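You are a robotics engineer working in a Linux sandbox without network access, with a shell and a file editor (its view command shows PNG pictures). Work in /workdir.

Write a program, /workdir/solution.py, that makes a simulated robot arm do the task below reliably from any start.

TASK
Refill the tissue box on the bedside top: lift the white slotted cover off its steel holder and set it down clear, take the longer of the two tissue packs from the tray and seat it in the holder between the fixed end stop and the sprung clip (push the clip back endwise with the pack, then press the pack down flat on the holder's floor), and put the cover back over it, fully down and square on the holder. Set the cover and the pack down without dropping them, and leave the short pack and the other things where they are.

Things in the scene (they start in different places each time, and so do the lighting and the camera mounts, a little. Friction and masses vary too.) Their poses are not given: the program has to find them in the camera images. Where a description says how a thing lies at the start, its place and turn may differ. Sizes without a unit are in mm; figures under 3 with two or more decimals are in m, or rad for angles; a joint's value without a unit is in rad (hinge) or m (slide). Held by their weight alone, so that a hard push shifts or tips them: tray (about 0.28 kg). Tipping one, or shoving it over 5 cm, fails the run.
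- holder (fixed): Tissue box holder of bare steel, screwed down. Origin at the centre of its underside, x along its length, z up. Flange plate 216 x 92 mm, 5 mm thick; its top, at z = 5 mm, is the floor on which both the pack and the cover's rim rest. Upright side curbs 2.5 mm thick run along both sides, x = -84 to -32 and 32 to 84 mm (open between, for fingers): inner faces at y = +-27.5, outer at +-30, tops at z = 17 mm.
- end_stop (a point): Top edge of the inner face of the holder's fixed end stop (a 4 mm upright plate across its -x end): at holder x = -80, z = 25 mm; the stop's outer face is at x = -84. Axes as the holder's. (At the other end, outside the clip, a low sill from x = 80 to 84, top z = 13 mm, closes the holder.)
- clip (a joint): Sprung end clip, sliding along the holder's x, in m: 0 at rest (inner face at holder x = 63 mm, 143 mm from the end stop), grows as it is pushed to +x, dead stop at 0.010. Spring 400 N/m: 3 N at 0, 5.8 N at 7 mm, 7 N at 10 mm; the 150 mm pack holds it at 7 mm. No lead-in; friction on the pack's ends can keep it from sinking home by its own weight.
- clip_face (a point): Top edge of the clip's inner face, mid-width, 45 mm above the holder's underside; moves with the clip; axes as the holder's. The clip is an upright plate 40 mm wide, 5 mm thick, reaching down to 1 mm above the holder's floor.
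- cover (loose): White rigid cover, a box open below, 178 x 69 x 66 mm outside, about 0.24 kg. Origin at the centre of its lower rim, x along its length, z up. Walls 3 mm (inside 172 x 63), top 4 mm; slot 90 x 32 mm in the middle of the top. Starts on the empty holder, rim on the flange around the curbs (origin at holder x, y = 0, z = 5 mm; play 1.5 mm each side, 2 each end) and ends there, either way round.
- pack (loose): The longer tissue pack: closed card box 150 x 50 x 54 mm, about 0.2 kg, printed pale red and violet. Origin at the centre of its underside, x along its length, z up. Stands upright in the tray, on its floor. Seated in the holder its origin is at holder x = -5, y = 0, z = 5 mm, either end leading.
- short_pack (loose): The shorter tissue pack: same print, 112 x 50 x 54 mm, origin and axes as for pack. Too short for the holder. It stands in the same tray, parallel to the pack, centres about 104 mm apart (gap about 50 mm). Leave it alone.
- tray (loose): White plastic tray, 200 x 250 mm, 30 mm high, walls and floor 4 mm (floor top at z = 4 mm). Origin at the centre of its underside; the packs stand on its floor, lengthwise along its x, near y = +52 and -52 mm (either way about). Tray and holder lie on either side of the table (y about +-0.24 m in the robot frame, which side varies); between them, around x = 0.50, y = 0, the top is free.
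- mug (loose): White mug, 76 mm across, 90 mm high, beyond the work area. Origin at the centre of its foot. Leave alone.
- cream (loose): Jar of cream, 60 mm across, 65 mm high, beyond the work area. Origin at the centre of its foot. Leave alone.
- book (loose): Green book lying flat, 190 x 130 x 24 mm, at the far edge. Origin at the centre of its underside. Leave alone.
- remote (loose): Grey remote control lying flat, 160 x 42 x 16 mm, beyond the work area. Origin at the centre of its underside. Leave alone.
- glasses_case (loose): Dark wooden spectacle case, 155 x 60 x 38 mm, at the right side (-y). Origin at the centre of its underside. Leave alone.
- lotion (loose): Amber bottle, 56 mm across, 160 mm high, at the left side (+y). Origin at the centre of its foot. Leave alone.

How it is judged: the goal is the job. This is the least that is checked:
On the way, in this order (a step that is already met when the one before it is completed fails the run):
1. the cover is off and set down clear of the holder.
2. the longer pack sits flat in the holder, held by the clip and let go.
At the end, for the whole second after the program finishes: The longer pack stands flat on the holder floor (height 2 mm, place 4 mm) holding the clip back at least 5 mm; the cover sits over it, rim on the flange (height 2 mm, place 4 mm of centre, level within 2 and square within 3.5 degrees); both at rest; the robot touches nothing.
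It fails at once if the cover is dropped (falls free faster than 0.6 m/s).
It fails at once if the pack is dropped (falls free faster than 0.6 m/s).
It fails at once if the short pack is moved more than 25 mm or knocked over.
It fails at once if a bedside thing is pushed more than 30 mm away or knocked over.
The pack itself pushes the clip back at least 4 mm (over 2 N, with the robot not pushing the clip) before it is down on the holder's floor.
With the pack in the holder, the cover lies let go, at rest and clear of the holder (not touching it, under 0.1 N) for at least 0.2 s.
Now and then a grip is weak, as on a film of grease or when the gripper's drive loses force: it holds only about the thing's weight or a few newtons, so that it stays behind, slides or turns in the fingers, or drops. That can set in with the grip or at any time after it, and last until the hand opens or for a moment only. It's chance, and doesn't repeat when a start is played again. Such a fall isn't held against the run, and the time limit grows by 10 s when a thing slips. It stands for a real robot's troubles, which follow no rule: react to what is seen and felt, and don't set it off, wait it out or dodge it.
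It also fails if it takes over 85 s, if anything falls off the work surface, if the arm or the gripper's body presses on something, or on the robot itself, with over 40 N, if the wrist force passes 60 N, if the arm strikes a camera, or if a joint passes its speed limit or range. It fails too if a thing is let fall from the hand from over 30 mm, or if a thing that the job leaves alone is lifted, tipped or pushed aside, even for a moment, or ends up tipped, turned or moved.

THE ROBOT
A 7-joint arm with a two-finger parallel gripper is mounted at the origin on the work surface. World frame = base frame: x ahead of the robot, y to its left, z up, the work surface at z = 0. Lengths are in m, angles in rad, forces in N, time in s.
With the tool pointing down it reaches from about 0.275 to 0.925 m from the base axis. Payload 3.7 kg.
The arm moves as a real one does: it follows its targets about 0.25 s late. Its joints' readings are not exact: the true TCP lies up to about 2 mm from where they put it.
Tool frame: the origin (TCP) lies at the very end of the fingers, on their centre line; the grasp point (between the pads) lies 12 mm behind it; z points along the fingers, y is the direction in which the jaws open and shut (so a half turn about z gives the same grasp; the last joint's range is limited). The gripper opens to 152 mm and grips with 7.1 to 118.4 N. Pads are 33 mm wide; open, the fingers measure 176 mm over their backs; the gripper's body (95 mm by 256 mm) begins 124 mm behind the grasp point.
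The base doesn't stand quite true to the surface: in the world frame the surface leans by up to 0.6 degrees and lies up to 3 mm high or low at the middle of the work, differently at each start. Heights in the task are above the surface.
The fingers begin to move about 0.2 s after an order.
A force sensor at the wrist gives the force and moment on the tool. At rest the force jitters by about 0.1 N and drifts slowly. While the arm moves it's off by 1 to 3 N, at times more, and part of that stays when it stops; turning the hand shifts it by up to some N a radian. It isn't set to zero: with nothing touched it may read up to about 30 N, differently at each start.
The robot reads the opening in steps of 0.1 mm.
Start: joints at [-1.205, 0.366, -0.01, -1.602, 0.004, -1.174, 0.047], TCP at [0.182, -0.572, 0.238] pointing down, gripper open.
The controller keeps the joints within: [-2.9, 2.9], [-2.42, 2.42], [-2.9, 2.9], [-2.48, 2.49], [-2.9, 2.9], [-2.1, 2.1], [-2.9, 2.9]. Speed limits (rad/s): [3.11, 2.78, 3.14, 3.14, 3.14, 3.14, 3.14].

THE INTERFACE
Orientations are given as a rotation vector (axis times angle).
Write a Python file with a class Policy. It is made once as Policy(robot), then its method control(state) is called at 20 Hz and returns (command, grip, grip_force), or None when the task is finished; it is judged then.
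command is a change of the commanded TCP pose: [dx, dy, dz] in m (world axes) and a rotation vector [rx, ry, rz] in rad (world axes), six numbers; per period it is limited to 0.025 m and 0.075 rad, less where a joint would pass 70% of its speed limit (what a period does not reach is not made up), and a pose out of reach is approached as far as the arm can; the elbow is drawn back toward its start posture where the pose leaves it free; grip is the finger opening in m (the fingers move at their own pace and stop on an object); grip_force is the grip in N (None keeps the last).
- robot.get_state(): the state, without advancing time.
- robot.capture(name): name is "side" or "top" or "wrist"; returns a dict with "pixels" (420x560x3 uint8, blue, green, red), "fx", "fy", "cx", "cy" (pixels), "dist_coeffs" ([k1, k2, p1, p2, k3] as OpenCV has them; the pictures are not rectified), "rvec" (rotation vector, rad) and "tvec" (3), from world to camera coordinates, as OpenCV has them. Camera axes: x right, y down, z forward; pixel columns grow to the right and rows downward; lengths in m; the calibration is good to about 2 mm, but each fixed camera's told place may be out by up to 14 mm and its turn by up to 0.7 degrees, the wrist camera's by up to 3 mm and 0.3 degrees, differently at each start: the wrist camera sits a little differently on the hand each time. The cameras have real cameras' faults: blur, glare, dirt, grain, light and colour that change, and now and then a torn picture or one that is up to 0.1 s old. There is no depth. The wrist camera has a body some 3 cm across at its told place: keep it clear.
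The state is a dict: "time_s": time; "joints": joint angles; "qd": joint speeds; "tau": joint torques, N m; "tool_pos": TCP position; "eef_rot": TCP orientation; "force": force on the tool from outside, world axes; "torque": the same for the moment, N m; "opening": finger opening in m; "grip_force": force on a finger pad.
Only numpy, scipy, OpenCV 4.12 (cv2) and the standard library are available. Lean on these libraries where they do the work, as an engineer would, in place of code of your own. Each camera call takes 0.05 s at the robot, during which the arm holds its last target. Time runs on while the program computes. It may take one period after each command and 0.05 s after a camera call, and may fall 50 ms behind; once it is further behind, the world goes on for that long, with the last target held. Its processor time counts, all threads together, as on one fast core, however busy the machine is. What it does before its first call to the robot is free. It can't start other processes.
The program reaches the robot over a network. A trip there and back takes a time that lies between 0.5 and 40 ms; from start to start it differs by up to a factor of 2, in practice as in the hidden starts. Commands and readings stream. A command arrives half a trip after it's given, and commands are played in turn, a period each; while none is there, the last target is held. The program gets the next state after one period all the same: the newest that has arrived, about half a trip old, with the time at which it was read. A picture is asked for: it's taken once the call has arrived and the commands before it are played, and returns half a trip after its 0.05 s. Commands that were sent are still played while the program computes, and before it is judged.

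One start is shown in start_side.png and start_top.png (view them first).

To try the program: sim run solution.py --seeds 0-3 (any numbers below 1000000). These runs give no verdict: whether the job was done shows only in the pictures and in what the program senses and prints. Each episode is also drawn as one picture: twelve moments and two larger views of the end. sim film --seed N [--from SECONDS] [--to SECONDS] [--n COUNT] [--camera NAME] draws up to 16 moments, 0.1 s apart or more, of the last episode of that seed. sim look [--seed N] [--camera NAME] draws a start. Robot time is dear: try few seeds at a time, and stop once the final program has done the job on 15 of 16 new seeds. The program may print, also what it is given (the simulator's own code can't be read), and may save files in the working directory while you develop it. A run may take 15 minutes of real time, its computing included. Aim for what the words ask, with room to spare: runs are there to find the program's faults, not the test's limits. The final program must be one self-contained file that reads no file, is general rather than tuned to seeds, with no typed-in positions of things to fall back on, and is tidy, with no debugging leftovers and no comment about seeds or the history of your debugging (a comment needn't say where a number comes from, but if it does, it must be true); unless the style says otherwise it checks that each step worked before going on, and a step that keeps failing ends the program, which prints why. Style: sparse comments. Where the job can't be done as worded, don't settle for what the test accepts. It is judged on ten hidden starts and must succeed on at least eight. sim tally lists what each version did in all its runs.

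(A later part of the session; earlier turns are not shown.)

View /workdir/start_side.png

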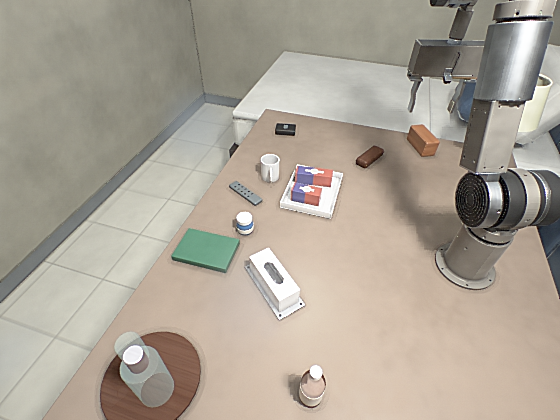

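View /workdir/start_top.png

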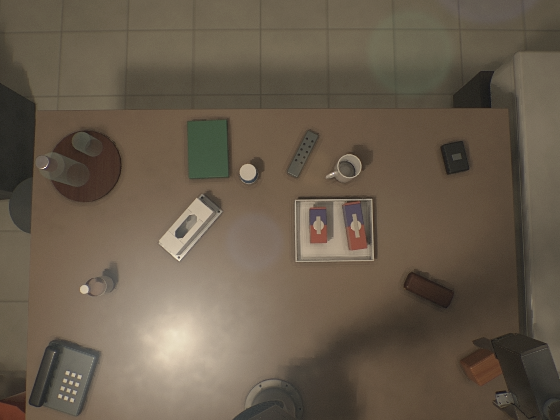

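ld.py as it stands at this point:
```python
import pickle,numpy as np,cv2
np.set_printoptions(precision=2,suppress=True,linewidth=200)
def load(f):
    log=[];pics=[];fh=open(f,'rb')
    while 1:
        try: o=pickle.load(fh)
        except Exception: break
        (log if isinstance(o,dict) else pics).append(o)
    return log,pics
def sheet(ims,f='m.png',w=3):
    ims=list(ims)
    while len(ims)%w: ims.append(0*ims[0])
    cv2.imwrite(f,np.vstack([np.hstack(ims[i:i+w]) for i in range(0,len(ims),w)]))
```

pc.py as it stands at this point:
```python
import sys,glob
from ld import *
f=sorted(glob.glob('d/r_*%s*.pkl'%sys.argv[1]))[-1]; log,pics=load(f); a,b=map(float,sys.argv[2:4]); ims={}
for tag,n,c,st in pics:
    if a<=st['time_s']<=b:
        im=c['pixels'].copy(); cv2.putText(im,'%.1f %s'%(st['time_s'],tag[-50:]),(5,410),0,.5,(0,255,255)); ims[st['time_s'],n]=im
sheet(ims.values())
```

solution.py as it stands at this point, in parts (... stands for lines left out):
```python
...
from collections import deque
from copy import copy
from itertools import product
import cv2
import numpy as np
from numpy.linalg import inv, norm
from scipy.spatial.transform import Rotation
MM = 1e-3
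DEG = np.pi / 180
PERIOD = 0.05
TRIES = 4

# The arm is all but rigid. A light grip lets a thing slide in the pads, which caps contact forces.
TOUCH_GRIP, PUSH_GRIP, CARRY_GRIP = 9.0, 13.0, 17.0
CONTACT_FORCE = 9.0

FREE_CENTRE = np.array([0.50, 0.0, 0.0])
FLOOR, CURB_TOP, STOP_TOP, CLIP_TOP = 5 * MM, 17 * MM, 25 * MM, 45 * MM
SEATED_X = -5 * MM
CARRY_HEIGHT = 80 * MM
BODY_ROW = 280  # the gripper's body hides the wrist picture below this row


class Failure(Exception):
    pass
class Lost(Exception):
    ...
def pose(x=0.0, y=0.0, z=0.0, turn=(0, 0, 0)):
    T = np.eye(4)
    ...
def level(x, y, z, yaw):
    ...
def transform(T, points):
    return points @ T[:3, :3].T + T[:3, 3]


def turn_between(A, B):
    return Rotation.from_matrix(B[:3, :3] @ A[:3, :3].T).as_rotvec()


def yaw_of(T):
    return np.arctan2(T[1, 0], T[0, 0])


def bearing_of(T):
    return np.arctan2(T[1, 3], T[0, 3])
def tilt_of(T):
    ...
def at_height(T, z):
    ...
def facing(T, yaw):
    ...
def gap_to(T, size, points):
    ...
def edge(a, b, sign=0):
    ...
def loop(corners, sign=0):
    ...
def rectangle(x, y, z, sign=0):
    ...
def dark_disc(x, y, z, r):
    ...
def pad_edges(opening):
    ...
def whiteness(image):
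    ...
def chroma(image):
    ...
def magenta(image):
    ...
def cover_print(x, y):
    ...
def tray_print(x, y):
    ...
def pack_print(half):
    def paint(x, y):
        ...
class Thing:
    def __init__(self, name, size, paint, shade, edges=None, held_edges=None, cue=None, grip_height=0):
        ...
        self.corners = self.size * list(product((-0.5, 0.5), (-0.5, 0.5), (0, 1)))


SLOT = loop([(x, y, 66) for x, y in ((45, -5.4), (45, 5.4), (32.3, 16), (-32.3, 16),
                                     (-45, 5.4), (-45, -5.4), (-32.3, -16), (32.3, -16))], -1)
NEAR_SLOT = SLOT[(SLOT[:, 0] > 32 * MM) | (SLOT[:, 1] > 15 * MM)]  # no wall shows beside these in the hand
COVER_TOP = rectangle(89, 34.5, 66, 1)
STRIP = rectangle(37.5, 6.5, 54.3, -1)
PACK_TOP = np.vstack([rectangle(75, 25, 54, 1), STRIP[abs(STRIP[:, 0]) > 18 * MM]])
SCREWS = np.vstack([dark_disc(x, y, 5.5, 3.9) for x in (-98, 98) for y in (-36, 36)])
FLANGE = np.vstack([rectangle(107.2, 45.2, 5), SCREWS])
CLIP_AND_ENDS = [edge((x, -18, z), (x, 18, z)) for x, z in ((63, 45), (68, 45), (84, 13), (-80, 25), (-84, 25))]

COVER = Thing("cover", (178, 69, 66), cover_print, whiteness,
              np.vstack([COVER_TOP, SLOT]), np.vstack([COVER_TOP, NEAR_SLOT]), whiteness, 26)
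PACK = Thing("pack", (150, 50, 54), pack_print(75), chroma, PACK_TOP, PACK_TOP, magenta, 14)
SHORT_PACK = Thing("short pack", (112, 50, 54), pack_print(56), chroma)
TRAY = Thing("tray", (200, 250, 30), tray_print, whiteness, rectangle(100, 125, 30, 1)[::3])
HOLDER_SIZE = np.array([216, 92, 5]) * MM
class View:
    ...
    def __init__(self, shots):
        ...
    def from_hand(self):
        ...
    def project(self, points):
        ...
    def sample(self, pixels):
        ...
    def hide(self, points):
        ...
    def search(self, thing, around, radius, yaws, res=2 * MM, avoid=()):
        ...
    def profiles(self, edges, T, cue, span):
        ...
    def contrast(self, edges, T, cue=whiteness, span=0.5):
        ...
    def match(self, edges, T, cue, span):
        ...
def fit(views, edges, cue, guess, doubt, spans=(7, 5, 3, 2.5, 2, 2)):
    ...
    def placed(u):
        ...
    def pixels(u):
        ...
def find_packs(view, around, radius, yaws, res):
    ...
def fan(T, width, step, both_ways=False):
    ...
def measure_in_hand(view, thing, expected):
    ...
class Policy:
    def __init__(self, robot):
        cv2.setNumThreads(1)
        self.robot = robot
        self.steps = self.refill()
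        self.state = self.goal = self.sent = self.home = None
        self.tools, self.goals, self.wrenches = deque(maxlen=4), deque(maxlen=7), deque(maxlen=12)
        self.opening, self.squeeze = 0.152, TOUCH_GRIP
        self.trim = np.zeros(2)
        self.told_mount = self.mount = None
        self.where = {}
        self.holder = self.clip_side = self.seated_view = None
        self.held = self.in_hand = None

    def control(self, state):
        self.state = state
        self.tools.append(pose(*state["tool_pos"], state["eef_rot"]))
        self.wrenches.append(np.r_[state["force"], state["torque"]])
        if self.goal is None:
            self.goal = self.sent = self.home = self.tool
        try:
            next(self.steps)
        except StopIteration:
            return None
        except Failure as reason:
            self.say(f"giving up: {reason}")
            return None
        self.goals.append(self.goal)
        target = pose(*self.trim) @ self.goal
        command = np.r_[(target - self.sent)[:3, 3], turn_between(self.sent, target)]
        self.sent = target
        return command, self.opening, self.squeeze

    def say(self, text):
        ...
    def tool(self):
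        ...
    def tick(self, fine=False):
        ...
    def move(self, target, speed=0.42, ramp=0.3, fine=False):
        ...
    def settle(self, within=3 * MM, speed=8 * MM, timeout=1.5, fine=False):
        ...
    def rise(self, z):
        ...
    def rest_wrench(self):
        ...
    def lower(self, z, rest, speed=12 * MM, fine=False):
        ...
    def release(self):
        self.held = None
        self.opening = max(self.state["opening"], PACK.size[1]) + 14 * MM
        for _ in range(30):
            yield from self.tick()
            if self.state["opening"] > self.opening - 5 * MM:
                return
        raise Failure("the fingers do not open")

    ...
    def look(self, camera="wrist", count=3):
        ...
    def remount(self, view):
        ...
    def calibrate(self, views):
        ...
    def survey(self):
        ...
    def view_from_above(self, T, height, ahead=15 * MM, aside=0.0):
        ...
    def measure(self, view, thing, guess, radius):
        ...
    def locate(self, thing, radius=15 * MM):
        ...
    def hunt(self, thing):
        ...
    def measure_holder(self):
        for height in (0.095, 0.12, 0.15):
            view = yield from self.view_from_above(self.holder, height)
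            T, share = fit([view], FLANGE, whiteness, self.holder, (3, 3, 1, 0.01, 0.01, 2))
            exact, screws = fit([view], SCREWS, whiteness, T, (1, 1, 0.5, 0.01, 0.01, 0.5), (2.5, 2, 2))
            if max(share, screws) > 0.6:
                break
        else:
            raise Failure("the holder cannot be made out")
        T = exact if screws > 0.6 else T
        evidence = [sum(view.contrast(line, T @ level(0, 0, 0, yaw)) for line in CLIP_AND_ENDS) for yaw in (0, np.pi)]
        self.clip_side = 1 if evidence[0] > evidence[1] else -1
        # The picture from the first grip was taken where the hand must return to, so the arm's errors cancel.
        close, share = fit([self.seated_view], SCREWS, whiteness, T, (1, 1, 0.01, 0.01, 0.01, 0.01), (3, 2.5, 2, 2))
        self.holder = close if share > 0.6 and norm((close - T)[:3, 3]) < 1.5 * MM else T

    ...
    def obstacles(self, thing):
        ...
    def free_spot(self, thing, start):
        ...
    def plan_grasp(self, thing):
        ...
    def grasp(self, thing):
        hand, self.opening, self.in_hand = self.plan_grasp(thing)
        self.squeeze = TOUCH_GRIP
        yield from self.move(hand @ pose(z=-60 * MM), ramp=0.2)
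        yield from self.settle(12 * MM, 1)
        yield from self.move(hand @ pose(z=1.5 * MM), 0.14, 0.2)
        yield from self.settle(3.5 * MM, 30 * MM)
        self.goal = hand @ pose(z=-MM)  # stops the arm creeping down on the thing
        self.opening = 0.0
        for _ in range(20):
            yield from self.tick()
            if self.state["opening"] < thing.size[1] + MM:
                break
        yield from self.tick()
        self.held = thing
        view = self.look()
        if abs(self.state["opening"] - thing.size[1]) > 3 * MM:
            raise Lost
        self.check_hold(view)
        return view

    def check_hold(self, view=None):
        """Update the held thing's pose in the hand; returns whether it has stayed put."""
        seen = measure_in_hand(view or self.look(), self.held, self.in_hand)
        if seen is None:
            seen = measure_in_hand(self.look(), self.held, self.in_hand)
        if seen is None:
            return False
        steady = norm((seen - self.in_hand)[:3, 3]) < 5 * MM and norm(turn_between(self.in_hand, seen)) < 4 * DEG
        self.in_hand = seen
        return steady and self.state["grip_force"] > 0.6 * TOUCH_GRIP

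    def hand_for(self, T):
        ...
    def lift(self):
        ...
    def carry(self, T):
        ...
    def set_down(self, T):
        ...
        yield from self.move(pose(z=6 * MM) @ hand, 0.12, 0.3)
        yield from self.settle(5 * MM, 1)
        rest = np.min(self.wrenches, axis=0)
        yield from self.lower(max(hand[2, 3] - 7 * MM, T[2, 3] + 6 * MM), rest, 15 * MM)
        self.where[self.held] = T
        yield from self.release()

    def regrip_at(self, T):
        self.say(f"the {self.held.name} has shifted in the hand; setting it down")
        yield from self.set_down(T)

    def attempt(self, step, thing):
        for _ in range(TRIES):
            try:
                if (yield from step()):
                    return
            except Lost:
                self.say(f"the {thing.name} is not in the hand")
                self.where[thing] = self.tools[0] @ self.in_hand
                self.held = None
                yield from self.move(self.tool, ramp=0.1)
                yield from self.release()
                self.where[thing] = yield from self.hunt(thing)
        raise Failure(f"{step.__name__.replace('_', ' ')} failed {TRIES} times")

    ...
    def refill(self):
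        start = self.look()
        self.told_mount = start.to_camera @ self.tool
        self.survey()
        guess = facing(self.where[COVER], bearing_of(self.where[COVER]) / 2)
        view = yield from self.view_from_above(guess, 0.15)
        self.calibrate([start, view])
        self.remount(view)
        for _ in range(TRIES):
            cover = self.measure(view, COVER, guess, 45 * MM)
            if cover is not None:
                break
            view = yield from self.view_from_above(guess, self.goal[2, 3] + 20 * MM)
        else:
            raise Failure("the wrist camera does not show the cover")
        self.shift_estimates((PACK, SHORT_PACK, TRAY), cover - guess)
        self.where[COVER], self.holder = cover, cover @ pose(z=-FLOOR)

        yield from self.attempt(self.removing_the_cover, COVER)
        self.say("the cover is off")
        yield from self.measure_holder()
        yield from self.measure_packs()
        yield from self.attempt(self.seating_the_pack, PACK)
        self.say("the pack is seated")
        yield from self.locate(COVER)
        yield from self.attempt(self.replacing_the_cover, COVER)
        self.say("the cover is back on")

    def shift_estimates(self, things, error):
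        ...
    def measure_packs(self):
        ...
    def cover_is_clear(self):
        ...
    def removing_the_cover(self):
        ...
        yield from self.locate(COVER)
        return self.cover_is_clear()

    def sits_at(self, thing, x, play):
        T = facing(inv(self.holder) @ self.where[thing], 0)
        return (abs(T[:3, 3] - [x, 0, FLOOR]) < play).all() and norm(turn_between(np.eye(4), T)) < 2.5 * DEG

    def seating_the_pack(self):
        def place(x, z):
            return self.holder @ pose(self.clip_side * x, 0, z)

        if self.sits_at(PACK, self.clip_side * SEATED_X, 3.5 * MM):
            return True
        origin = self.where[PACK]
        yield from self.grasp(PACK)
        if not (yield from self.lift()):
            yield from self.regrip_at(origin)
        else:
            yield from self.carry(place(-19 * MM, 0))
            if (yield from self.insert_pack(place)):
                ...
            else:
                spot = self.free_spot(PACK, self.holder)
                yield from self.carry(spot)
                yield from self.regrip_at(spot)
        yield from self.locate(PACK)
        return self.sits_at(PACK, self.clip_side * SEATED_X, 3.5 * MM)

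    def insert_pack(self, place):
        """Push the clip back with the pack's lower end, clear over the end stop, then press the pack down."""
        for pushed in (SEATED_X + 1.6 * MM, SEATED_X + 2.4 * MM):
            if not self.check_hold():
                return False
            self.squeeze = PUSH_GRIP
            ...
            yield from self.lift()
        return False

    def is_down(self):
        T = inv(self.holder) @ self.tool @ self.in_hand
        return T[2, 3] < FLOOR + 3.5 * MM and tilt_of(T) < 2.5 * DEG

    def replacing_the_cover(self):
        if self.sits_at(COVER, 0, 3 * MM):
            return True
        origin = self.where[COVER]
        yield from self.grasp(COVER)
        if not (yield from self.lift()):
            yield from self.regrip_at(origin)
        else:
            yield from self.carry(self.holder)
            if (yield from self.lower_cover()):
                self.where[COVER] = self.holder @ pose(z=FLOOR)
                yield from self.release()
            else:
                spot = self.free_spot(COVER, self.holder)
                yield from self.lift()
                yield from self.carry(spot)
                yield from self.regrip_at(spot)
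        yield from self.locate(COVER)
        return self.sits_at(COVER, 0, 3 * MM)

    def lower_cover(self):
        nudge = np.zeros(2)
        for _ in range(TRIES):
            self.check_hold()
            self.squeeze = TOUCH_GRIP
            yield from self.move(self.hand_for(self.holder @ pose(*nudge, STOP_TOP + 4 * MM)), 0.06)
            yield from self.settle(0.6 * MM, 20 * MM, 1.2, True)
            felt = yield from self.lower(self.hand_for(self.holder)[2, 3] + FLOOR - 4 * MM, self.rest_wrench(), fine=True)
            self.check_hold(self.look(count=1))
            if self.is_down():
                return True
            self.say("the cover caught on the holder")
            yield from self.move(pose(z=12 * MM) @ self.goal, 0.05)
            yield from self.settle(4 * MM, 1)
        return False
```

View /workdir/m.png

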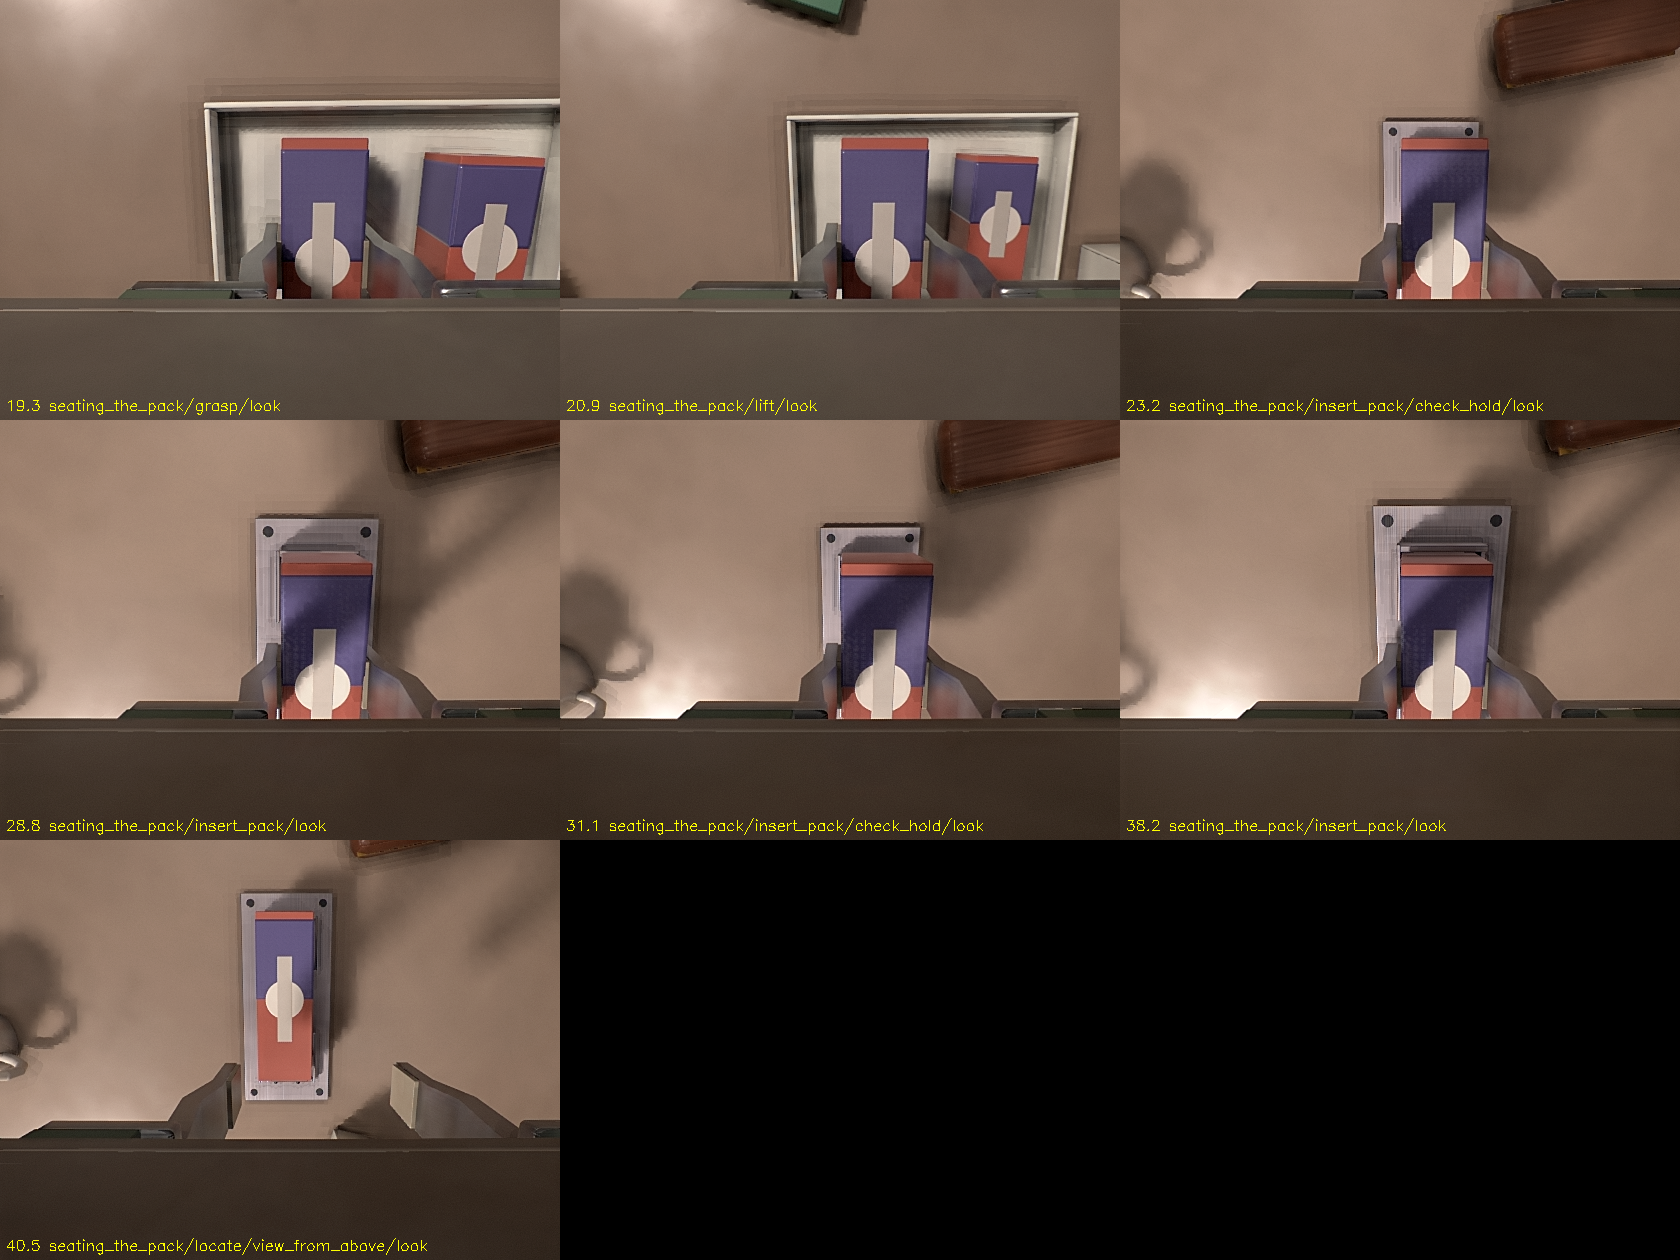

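```bash
cd /workdir; cat > t4.py <<'E'
from ld import *
from solution import *
import solution,glob
from scipy.optimize import nnls,least_squares
log,pics=load(glob.glob('d/r_*708999.pkl')[0])
S=np.array([l['goal'][:3,3]+np.r_[l['trim'],0] for l in log]); M=np.array([l['tool_pos'] for l in log]); t=np.array([l['time_s'] for l in log])
N=18; K=[k for k in range(N,len(log)) if t[k]-t[k-N]<N*.05+.01]
A=np.vstack([np.stack([S[k-j]-M[k] for j in range(1,N)],1) for k in K])
h=nnls(np.vstack([A,100*np.ones(N-1)]),np.r_[np.zeros(len(A)),100])[0]; print(np.round(h,3).tolist(),(h*np.arange(1,N)).sum(),np.std(A@h))
np.set_printoptions(precision=1)
q0=None
for l in log:
    if 25.3<l['time_s']<28.8 and round(l['time_s']*20)%4==0:
        q0=l['joints'] if q0 is None else q0; print('%.2f'%l['time_s'],(l['joints']-q0)*1e3,l['tau'])
# pack print in plan view
ims=[]
for tt in (16.9,19.3,40.5):
    P=[p for p in pics if abs(p[3]['time_s']-tt)<.06]; v=View([p[2] for p in P]); l=[l for l in log if l['time_s']>=P[0][3]['time_s']][0]
    tool=inv(v.to_camera)@l['told']; v.to_camera=l['mount']@inv(tool); T=l['where']['pack'] if tt!=19.3 else tool@l['in_hand']
    x,y=np.meshgrid(np.arange(-80,80,.1),np.arange(-28,28,.1)); im=v.sample(v.project(transform(T,np.dstack([x,y,0*x+54])*MM)))[0].astype(np.uint8)
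    for X in(-75,-70,-37.5,-16,0,16,37.5,70,75): im[::4,int((X+80)*10)]=(0,255,0)
    for Y in(-25,-16,-6.5,6.5,16,25): im[int((Y+28)*10),::4]=(0,255,0)
    ims.append(im)
sheet(ims,w=1)
E
python3 t4.py
```

View /workdir/m.png

```text
[0.025, 0.0, 0.0, 0.13, 0.268, 0.214, 0.174, 0.048, 0.0, 0.032, 0.08, 0.005, 0.0, 0.0, 0.0, 0.024, 0.0] 6.4205381411173486 0.0020875859312792194
25.38 [0. 0. 0. 0. 0. 0. 0.] [-17.5 -97.1   4.5   2.9  -5.1   2.4   0.8]
25.58 [-1.5 -5.8  7.  -6.1 -6.3  5.6  8.3] [-16.2 -95.1   5.7   1.7  -4.3   1.8   0.7]
25.78 [ -2.1 -10.   13.  -14.3 -11.   11.9  16.3] [-15.2 -94.5   6.1   0.4  -4.2   1.3   0.7]
25.98 [ -2.1 -13.6  18.8 -22.8 -15.5  17.2  23.8] [-16.9 -93.1   6.7   0.3  -4.    0.9   0.8]
26.18 [ -4.1 -15.8  24.4 -26.8 -20.3  19.8  29.4] [-15.7 -93.1   7.2   0.1  -3.9   0.9   0.8]
26.38 [ -7.9 -17.   29.9 -28.3 -25.   20.6  33.9] [-15.5 -93.5   7.3  -0.1  -3.8   0.9   0.7]
26.58 [-11.6 -18.2  35.1 -29.5 -29.4  21.1  37.9] [-15.4 -93.4   7.4  -0.   -3.8   1.    0.7]
26.78 [-15.  -19.3  40.  -30.7 -33.4  21.5  41.5] [-15.3 -93.4   7.4   0.1  -3.7   0.9   0.8]
26.98 [-18.3 -20.4  44.5 -31.8 -37.2  22.   44.9] [-15.3 -93.3   7.4   0.1  -3.8   0.9   0.7]
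27.18 [-21.3 -21.3  48.8 -32.9 -40.7  22.6  48. ] [-15.4 -92.    7.5  -0.1  -3.7   0.9   0.7]
27.38 [-24.3 -21.4  53.  -34.7 -43.6  25.6  50.7] [-15.3 -81.8   7.5   0.   -3.7   1.    0.7]
27.58 [-27.2 -21.4  57.  -37.2 -46.1  30.3  52.9] [-15.3 -66.7   7.6   0.   -3.7   1.    0.7]
27.78 [-30.  -21.4  60.8 -39.9 -48.2  35.7  54.9] [-15.3 -51.5   7.5   0.   -3.8   1.1   0.8]
27.98 [-32.5 -21.4  64.3 -43.  -50.2  41.3  56.6] [-15.4 -36.1   7.5  -0.   -3.7   1.1   0.8]
28.18 [-34.9 -21.4  67.5 -45.9 -52.   46.8  58.2] [-15.4 -19.4   7.5   0.1  -3.8   1.2   0.8]
28.38 [-37.1 -20.3  70.4 -48.2 -53.7  52.1  59.8] [-15.7 -16.8   7.6  -0.8  -3.8   1.2   0.6]
28.58 [-38.9 -12.2  73.6 -50.  -54.7  57.5  61. ] [-16.3 -15.7   7.   -2.2  -3.8   0.8   0.8]
28.78 [-40.8  -5.2  76.1 -51.3 -56.   60.9  62.3] [-17.6  -7.    7.6  -5.   -4.    2.    0.9]
```

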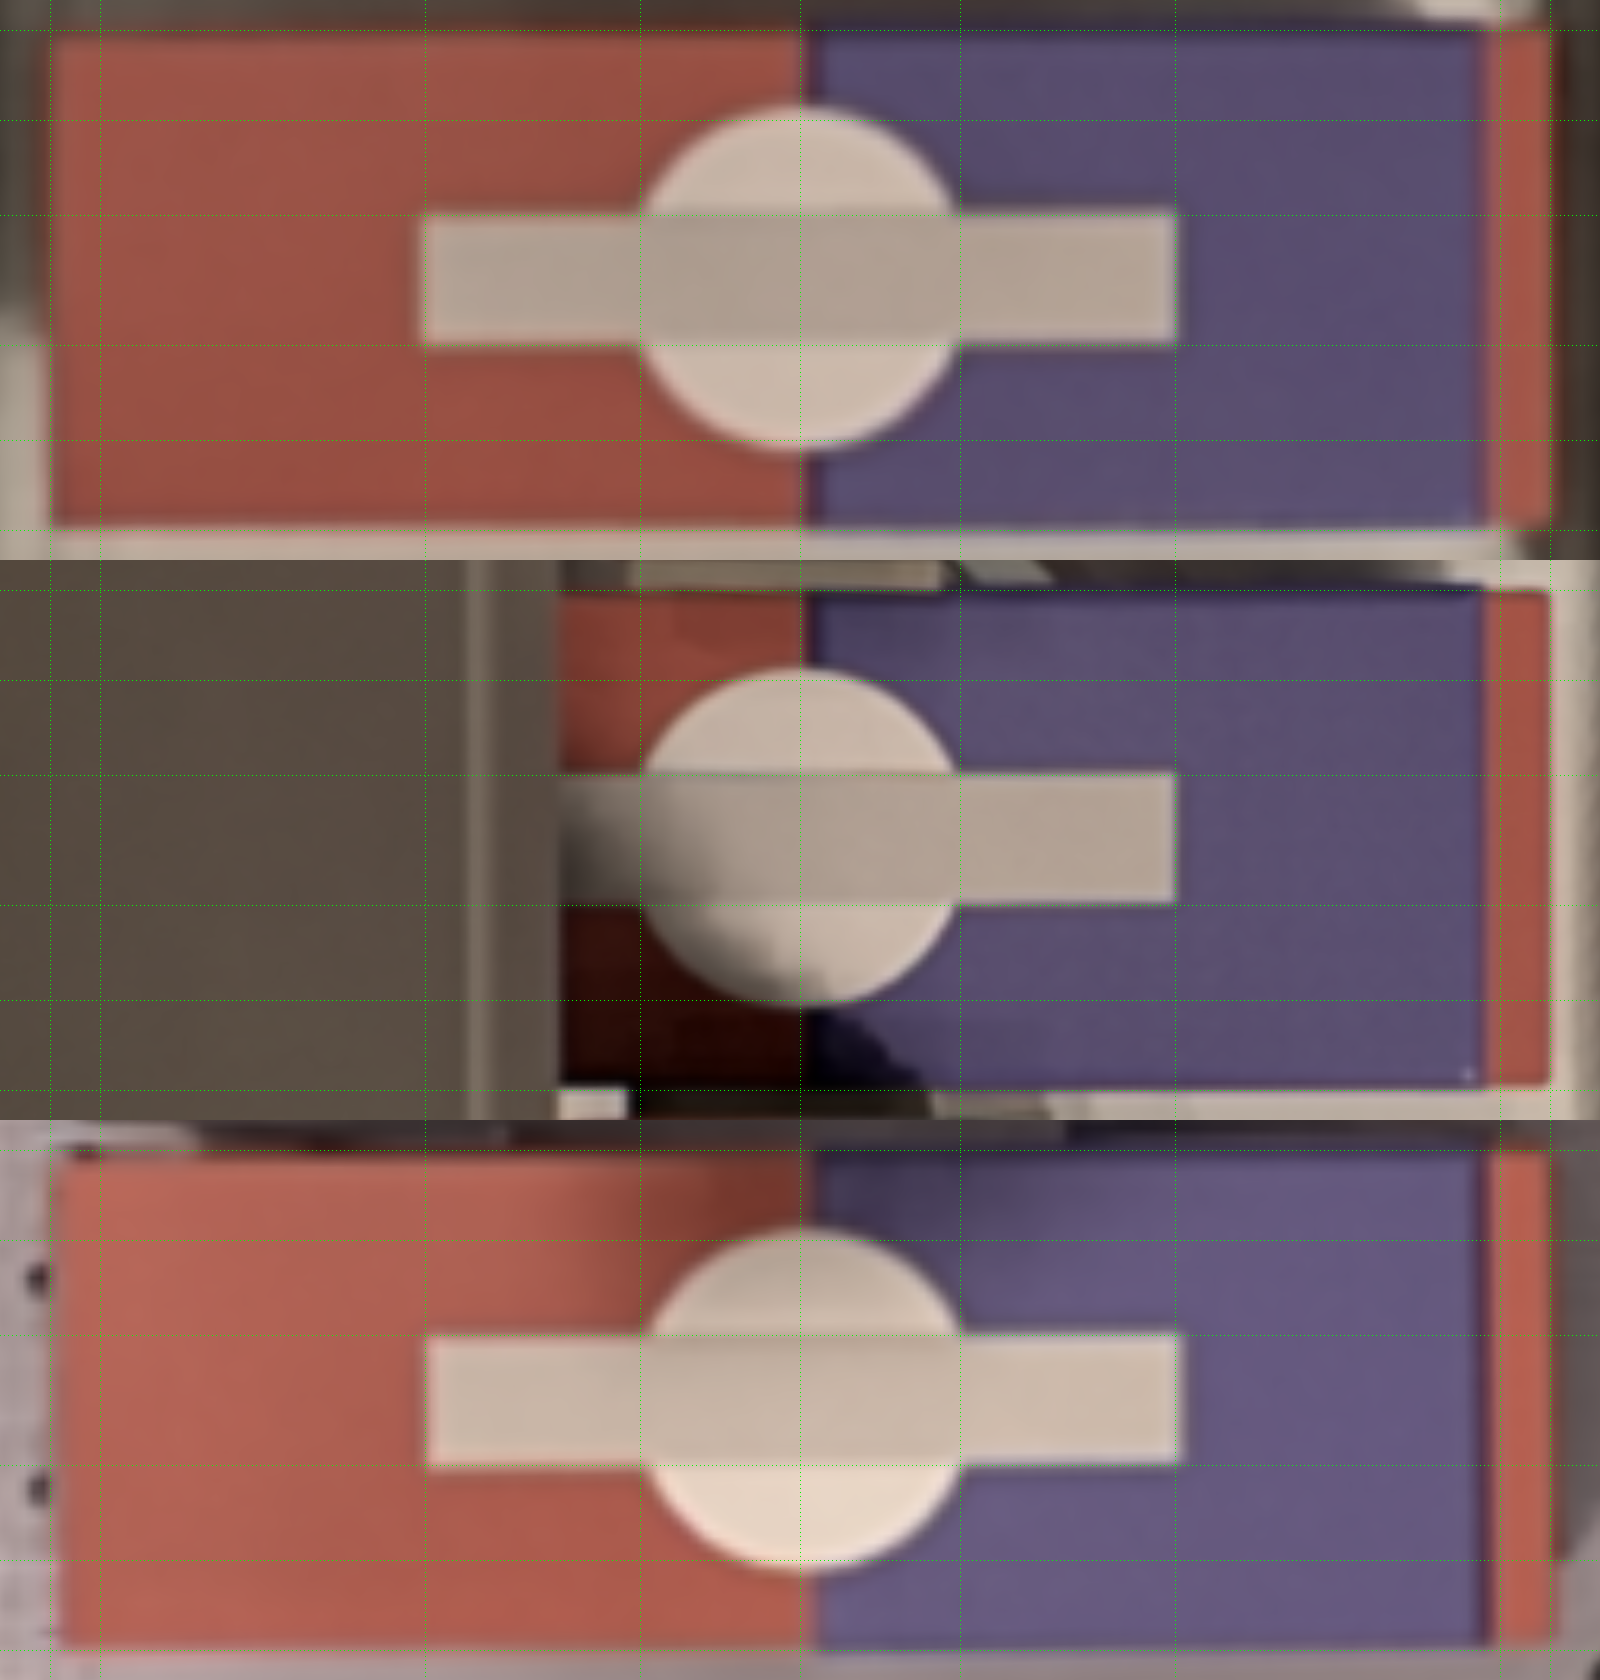

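```bash
cd /workdir; cat > ed.py <<'E'
import re
class Ed:
    def __init__(s): s.s=open('solution.py').read()
    def rep(s,a,b):
        assert s.s.count(a)==1,(s.s.count(a),a); s.s=s.s.replace(a,b)
    def fn(s,name,new):
        m=re.search(r'^( *)def %s\(.*?(?=^\n*(?:\1(?:def|#) |\S)|\Z)'%name,s.s,re.S|re.M); assert m,name
        i=m.start(); ind=len(m.group(1)); L=s.s[i:].split('\n'); n=1
        while n<len(L) and (not L[n].strip() or len(L[n])-len(L[n].lstrip())>ind): n+=1
        while not L[n-1].strip(): n-=1
        s.s=s.s[:i]+new.strip('\n')+'\n'+'\n'.join(L[n:])
    def save(s): open('solution.py','w').write(s.s)
E
python3 - <<'E'
from ed import *
e=Ed()
e.rep('''CONTACT_FORCE = 9.0
''','''CONTACT_FORCE, PRESS_FORCE = 9.0, 15.0
RESPONSE = np.array([0, 0, 0.03, 0.14, 0.26, 0.22, 0.15, 0.09, 0.05, 0.035, 0.025])  # the arm's, period by period
SENSOR = np.array([0, 0, -0.26])  # in the tool frame
''')
e.fn('dark_disc','''
def disc(x, y, z, r):
    return np.array([[(x + r * np.cos(a)) * MM, (y + r * np.sin(a)) * MM, z * MM, -np.sin(a), np.cos(a), 0, -1]
                     for a in np.arange(0, 360, 8) * DEG])
''')
e.rep('dark_disc(x, y, 5.5','disc(x, y, 5.5')
e.rep('''STRIP = rectangle(37.5, 6.5, 54.3, -1)
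PACK_TOP = np.vstack([rectangle(75, 25, 54, 1), STRIP[abs(STRIP[:, 0]) > 18 * MM]])''','''STRIP, SPOT = rectangle(37.6, 6.6, 54.3, -1), disc(0, 0, 54, 17.1)
LABEL = np.vstack([STRIP[abs(STRIP[:, 0]) > 18 * MM], SPOT[abs(SPOT[:, 1]) > 8 * MM]])
PACK_TOP = np.vstack([rectangle(75, 24.8, 54, 1), LABEL])''')
e.rep('''        self.state = self.goal = self.sent = self.home = None
        self.tools, self.goals, self.wrenches = deque(maxlen=4), deque(maxlen=7), deque(maxlen=12)
''','''        self.state = self.goal = self.home = None
        self.tools, self.goals, self.wrenches = deque(maxlen=4), deque(maxlen=6), deque(maxlen=12)
        self.sent = deque(maxlen=len(RESPONSE))
''')
e.rep("self.trim = np.zeros(2)","self.trim, self.corrector = np.zeros(6), None")
e.rep("        self.held = self.in_hand = None\n","        self.held = self.in_hand = None\n        self.pressed = False\n")
e.rep("            self.goal = self.sent = self.home = self.tool\n","            self.goal = self.home = self.tool\n            self.sent.append(self.tool)\n")
e.rep('''        target = pose(*self.trim) @ self.goal
        command = np.r_[(target - self.sent)[:3, 3], turn_between(self.sent, target)]
        self.sent = target
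        return command, self.opening, self.squeeze
''','''        self.sent.append(displaced(self.goal, self.trim))
        return displacement(self.sent[-2], self.sent[-1]), self.opening, self.squeeze
''')
e.rep('''def yaw_of(T):''','''def displacement(A, B):
    return np.r_[(B - A)[:3, 3], turn_between(A, B)]


def displaced(T, change):
    return pose(*T[:3, 3] + change[:3], change[3:]) @ pose(*-T[:3, 3]) @ T


def yaw_of(T):''')
e.fn('tick','''
    def tick(self):
        self.trim = self.corrector() if self.corrector else 0.75 * self.trim
        yield
        if self.held and self.state["opening"] < self.held.size[1] - 6 * MM:
            raise Lost

    def free_corrector(self):
        """Doubles sideways errors, so that stuck joints break free sooner."""
        error = np.clip((self.goals[0] - self.tool)[:2, 3], -1.2 * MM, 1.2 * MM)
        return 0.75 * self.trim + 0.25 * np.r_[error, 0, 0, 0, 0]

    def contact_corrector(self):
        """In contact the arm does not make up what joint friction takes; this adds the shortfall."""
        shortfall = RESPONSE @ [displacement(self.tool, sent) for sent in reversed(self.sent)]
        limit = np.repeat([14 * MM, 2.5 * DEG], 3)
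        return np.clip(shortfall, -limit, limit)
''')
e.fn('move','''
    def move(self, target, speed=0.42, ramp=0.3):
        start = self.goal
        change = displacement(start, target)
        nearest = min(0.33, norm(start[:2, 3]), norm(target[:2, 3]))
        wrist_turn = abs(change[5] - 1.3 * (bearing_of(target) - bearing_of(start)))
        duration = max(norm(change[:3]) / speed, norm(change[3:]) / 1.35, wrist_turn / 1.8) + ramp
        t = np.arange(0, duration, PERIOD) + PERIOD / 2
        pace = np.minimum(np.minimum(t, t[::-1]), ramp)
        for s in np.cumsum(pace) / pace.sum():
            self.goal = displaced(start, s * change)
            self.goal[:2, 3] *= max(1, nearest / norm(self.goal[:2, 3]))
            yield from self.tick()
''')
e.fn('settle','''
    def settle(self, within, speed=np.inf, axes=(1, 1, 1), timeout=1.5):
        for _ in range(int(timeout / PERIOD)):
            moved = displacement(self.tools[-3], self.tool)
            still = norm(moved[:3]) + 0.1 * norm(moved[3:]) < speed * 2 * PERIOD
            if still and norm((self.goal - self.tool)[:3, 3] * axes) < within:
                return
            yield from self.tick()
''')
e.s=re.sub(r'settle\((\S+ \* MM), 1\)',r'settle(\1)',e.s)
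e.fn('lower','''
    def lower(self, z, rest, speed=12 * MM, force=CONTACT_FORCE):
        """Sink to z or until something pushes back; returns whether it did."""
        waited = 0
        while waited < 14 and self.tool[2, 3] > z + MM:
            waited += self.goal[2, 3] <= z + 1e-6
            self.goal = at_height(self.goal, max(z, self.goal[2, 3] - speed * PERIOD))
            yield from self.tick()
            if self.wrenches[-1][2] - rest[2] > force:
                self.goal = at_height(self.goal, self.tool[2, 3] - 0.5 * MM)
                return True
        return False

    def contact_point(self, rest, z):
        """Where on the level z the force now felt acts, in the holder's frame."""
        force, torque = np.split(self.wrenches[-1] - rest, 2)
        if force[2] < 4:
            return np.zeros(3)
        point = transform(self.tool, SENSOR) + np.cross(force, torque) / (force @ force)
        return transform(inv(self.holder), point + force * (self.holder[2, 3] + z - point[2]) / force[2])
''')
e.rep('''        self.held = None
        self.opening = max''','''        self.held = self.corrector = None
        self.opening = max''')
e.rep('''                self.held = None
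''','''                self.held = self.corrector = None
''')
e.rep("(0.095, 0.12, 0.15)","(0.105, 0.13, 0.16)")
e.fn('seating_the_pack','''
    def pack_place(self, x, z):
        return self.holder @ pose(self.clip_side * x, 0, z)

    def seating_the_pack(self):
        origin = self.where[PACK]
        caught = self.sits_at(PACK, self.clip_side * SEATED_X, np.array([4, 3.5, 11]) * MM, 7 * DEG)
        yield from self.grasp(PACK)
        if caught:
            self.corrector = self.contact_corrector
            inside = yield from self.press_pack(self.open_wrench)
        elif (yield from self.lift()):
            yield from self.carry(self.pack_place(-19 * MM, 0))
            inside = yield from self.insert_pack()
        else:
            yield from self.regrip_at(origin)
            return False
        if not inside:
            yield from self.regrip_at(self.free_spot(PACK, self.holder))
            return False
        self.where[PACK] = self.pack_place(SEATED_X, FLOOR)
        yield from self.release()
        yield from self.locate(PACK)
        return self.pressed and self.sits_at(PACK, self.clip_side * SEATED_X, 3.5 * MM)
''')
e.fn('insert_pack','''
    def insert_pack(self):
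        """Push the clip back with the pack's end, riding clear over the end stop, then press the pack down."""
        if not self.check_hold():
            return False
        for spare in (1.7 * MM, 2.3 * MM):
            self.squeeze = PUSH_GRIP
            above = self.rest_wrench()
            yield from self.move(self.hand_for(self.pack_place(-19 * MM, STOP_TOP + 11 * MM)), 0.07)
            yield from self.settle(2.5 * MM)
            rest = self.rest_wrench()
            if rest[2] - above[2] > 4.5:
                self.say("the pack came down on the clip, which must be at the other end")
                self.clip_side *= -1
                return False
            x = yield from self.push_clip(rest, spare)
            if x is None:
                self.say("the pack does not hold the clip back")
            elif (yield from self.press_pack(rest)):
                return True
            self.corrector = None
            yield from self.move(at_height(self.goal, self.hand_for(self.pack_place(0, CLIP_TOP))[2, 3]), 0.04)
            yield from self.move(self.hand_for(self.pack_place(-19 * MM, CLIP_TOP + 10 * MM)), 0.04)
            if x is None:
                break
            yield from self.settle(3 * MM)
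            self.check_hold()
        return False

    def push_clip(self, rest, spare):
        """Returns the x to which the pack has gone, or None if the clip is not felt or the grip gives."""
        way = self.clip_side * self.holder[:3, 0]

        def spring():
            # The moment at the wrist is a far steadier measure of this force than the force reading.
            return (self.wrenches[-1] - rest)[3:] @ np.cross([0, 0, 1], way) / norm(SENSOR)

        touch = previous = None
        for _ in self.move(self.hand_for(self.pack_place(-6 * MM, STOP_TOP + 8 * MM)), 11 * MM, 0.1):
            yield
            x = (self.tool @ self.in_hand - self.holder)[:3, 3] @ way
            if touch is None and spring() > 2 and previous is not None:
                touch, self.corrector = (x + previous) / 2, self.contact_corrector
            previous = x
        x = SEATED_X + spare
        if touch is not None:
            x += 0.7 * np.clip(touch - TOUCH_X, -2.5 * MM, 2.5 * MM)
        self.corrector = self.contact_corrector
        yield from self.move(self.hand_for(self.pack_place(x, STOP_TOP + 3.5 * MM)), 15 * MM, 0.1)
        yield from self.settle(0.5 * MM, 5 * MM, (1, 1, 0.7), 2.5)
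        return x if self.check_hold(self.look(count=1), 1.5 * MM) and spring() > 3.5 else None

    def press_pack(self, rest):
        """Returns whether the pack is down between the stops; self.pressed tells if the floor was felt."""
        self.squeeze = PUSH_GRIP
        bottom = self.hand_for(self.pack_place(0, FLOOR - 5 * MM))[2, 3]
        self.pressed = yield from self.lower(bottom, rest, 11 * MM, PRESS_FORCE)
        for _ in range(3):
            yield from self.tick()
        self.corrector = None
        self.check_hold(self.look(count=1))
        if not self.is_down():
            self.say("the pack has not gone down flat")
        return self.is_down()
''')
e.rep("SEATED_X = -5 * MM","TOUCH_X, SEATED_X = -12 * MM, -5 * MM  # the pack's x in the holder as it meets the clip, and when seated")
e.fn('sits_at','''
    def sits_at(self, thing, x, play, turn=2.5 * DEG):
        T = facing(inv(self.holder) @ self.where[thing], 0)
        return (abs(T[:3, 3] - [x, 0, FLOOR]) < play).all() and norm(turn_between(np.eye(4), T)) < turn
''')
e.rep("def check_hold(self, view=None):","def check_hold(self, view=None, play=5 * MM):")
e.rep("[:3, 3]) < 5 * MM and norm(turn","[:3, 3]) < play and norm(turn")
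e.rep('''        self.opening = 0.0
''','''        self.opening, self.open_wrench = 0.0, self.rest_wrench()
''')
e.rep("        self.held = self.in_hand = None\n","        self.held = self.in_hand = self.open_wrench = None\n")
e.fn('regrip_at','''
    def regrip_at(self, T):
        thing = self.held
        self.say(f"setting the {thing.name} down to grip it anew")
        if norm((self.goal @ self.in_hand - T)[:2, 3]) > 50 * MM:
            yield from self.rise(self.hand_for(at_height(T, CARRY_HEIGHT))[2, 3])
            yield from self.carry(T)
        yield from self.set_down(T)
        yield from self.locate(thing)
''')
e.fn('replacing_the_cover','''
    def replacing_the_cover(self):
        if self.sits_at(COVER, 0, 2.8 * MM):
            return True
        origin = self.where[COVER]
        yield from self.grasp(COVER)
        if not (yield from self.lift()):
            yield from self.regrip_at(origin)
            return False
        yield from self.carry(self.holder)
        if not (yield from self.lower_cover()):
            yield from self.regrip_at(self.free_spot(COVER, self.holder))
            return False
        self.where[COVER] = self.holder @ pose(z=FLOOR)
        yield from self.release()
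        yield from self.locate(COVER)
        return self.sits_at(COVER, 0, 2.8 * MM)
''')
e.fn('lower_cover','''
    def lower_cover(self):
        nudge = np.zeros(2)
        for _ in range(TRIES):
            self.check_hold()
            self.squeeze = TOUCH_GRIP
            yield from self.move(self.hand_for(self.holder @ pose(*nudge, STOP_TOP + 4 * MM)), 0.06)
            self.corrector = self.free_corrector
            yield from self.settle(0.7 * MM, 20 * MM, (1, 1, 0), 1.2)
            rest = self.rest_wrench()
            yield from self.lower(self.hand_for(self.holder)[2, 3] + FLOOR - 5 * MM, rest)
            contact = self.contact_point(rest, CURB_TOP)
            self.corrector = None
            for _ in range(2):
                yield from self.tick()
            self.check_hold(self.look(count=1))
            if self.is_down():
                return True
            self.say("the cover has caught on the holder")
            on_curb = abs(contact[1]) > 20 * MM and abs(contact[0]) < 70 * MM
            nudge[int(on_curb)] += 1.2 * MM * np.sign(contact[int(on_curb)])
            yield from self.move(pose(z=20 * MM) @ self.goal, 0.05)
            yield from self.settle(4 * MM)
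        return False
''')
e.save()
E
cat > t5.py <<'E'
import sys,glob
from ld import *
from solution import *
def show(T): return np.r_[T[:3,3]*1e3,Rotation.from_matrix(T[:3,:3]).as_euler('xyz',degrees=True)]
def groups(f):
    log,pics=load(f); G={}
    for tag,n,c,st in pics: G.setdefault((st['time_s'],tag,n),[]).append(c)
    for (t,tag,n),cs in G.items():
        i=max(i for i,l in enumerate(log) if l['time_s']<=t); l=log[i]; p=Policy(None); p.state=l; p.mount=log[-1]['mount']; p.told_mount=l['told']
        v=View(cs[:3])
        if n=='wrist': p.remount(v)
        yield t,tag,n,v,log[max(i-1,0)],l
if __name__=='__main__':
  for f in sorted(glob.glob('d/r_*%s*.pkl'%sys.argv[1])):
    for t,tag,n,v,l0,l in groups(f):
        if l['grip_force']>0:
            th=PACK if l['opening']<.06 else COVER
            T,s=fit([v.from_hand()],th.held_edges,th.cue,l['in_hand'],(8,1,8,.01,8,.5))
            T2,s2=fit([v.from_hand()],th.held_edges,th.cue,l['in_hand'],(8,1,8,.01,.01,.5))
            print('%.1f'%t,th.name,show(T)[[0,1,2,4,5]],round(s,2),show(T2)[[0,1,2,4,5]],round(s2,2))
E
python3 t5.py 708999
```

```text
5.2 cover [ 0.03  0.37 27.25  0.01 -0.05] 0.97 [ 0.02  0.37 27.25 -0.   -0.05] 0.97
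6.8 cover [ 0.1   0.04 28.54  0.07 -0.04] 0.93 [ 0.02  0.04 28.47  0.   -0.04] 0.93
19.3 pack [ 2.13  0.13 12.87  1.21 -0.23] 0.96 [ 1.    0.1  12.3   0.   -0.16] 0.94
20.9 pack [ 4.2   0.11 12.29  3.29 -0.16] 0.97 [ 1.05  0.05 10.31  0.   -0.04] 0.95
23.2 pack [ 4.06  0.12 12.06  3.24 -0.15] 0.97 [ 1.13 -0.02  9.83  0.    0.05] 0.83
28.8 pack [ 9.16 -0.08  7.83 10.27 -0.56] 0.94 [ 5.92  0.05  8.26  7.4  -0.1 ] 0.82
31.1 pack [ 6.85  0.15  7.72  8.43 -0.11] 0.97 [ 7.79  0.17  8.11  9.28 -0.16] 0.97
31.1 pack [ 7.68  0.15  7.5   9.18 -0.33] 0.97 [ 7.79  0.15  7.55  9.28 -0.34] 0.97
38.2 pack [ 8.25  0.1   7.31  9.91 -0.45] 0.97 [ 9.32  0.13  7.72 10.85 -0.5 ] 0.95
44.6 cover [-0.8   0.38 27.46 -0.12 -0.14] 1.0 [-0.66  0.38 27.57 -0.   -0.14] 1.0
46.3 cover [-1.46  0.11 26.76 -0.68  0.05] 0.98 [-0.7   0.14 27.48 -0.    0.02] 0.98
47.8 cover [-1.18  0.14 26.81 -0.45 -0.07] 0.97 [-0.69  0.17 27.27 -0.   -0.1 ] 0.97
52.1 cover [-0.79  0.47 27.13 -0.01 -0.2 ] 0.97 [-0.78  0.46 27.11 -0.   -0.2 ] 0.97
```

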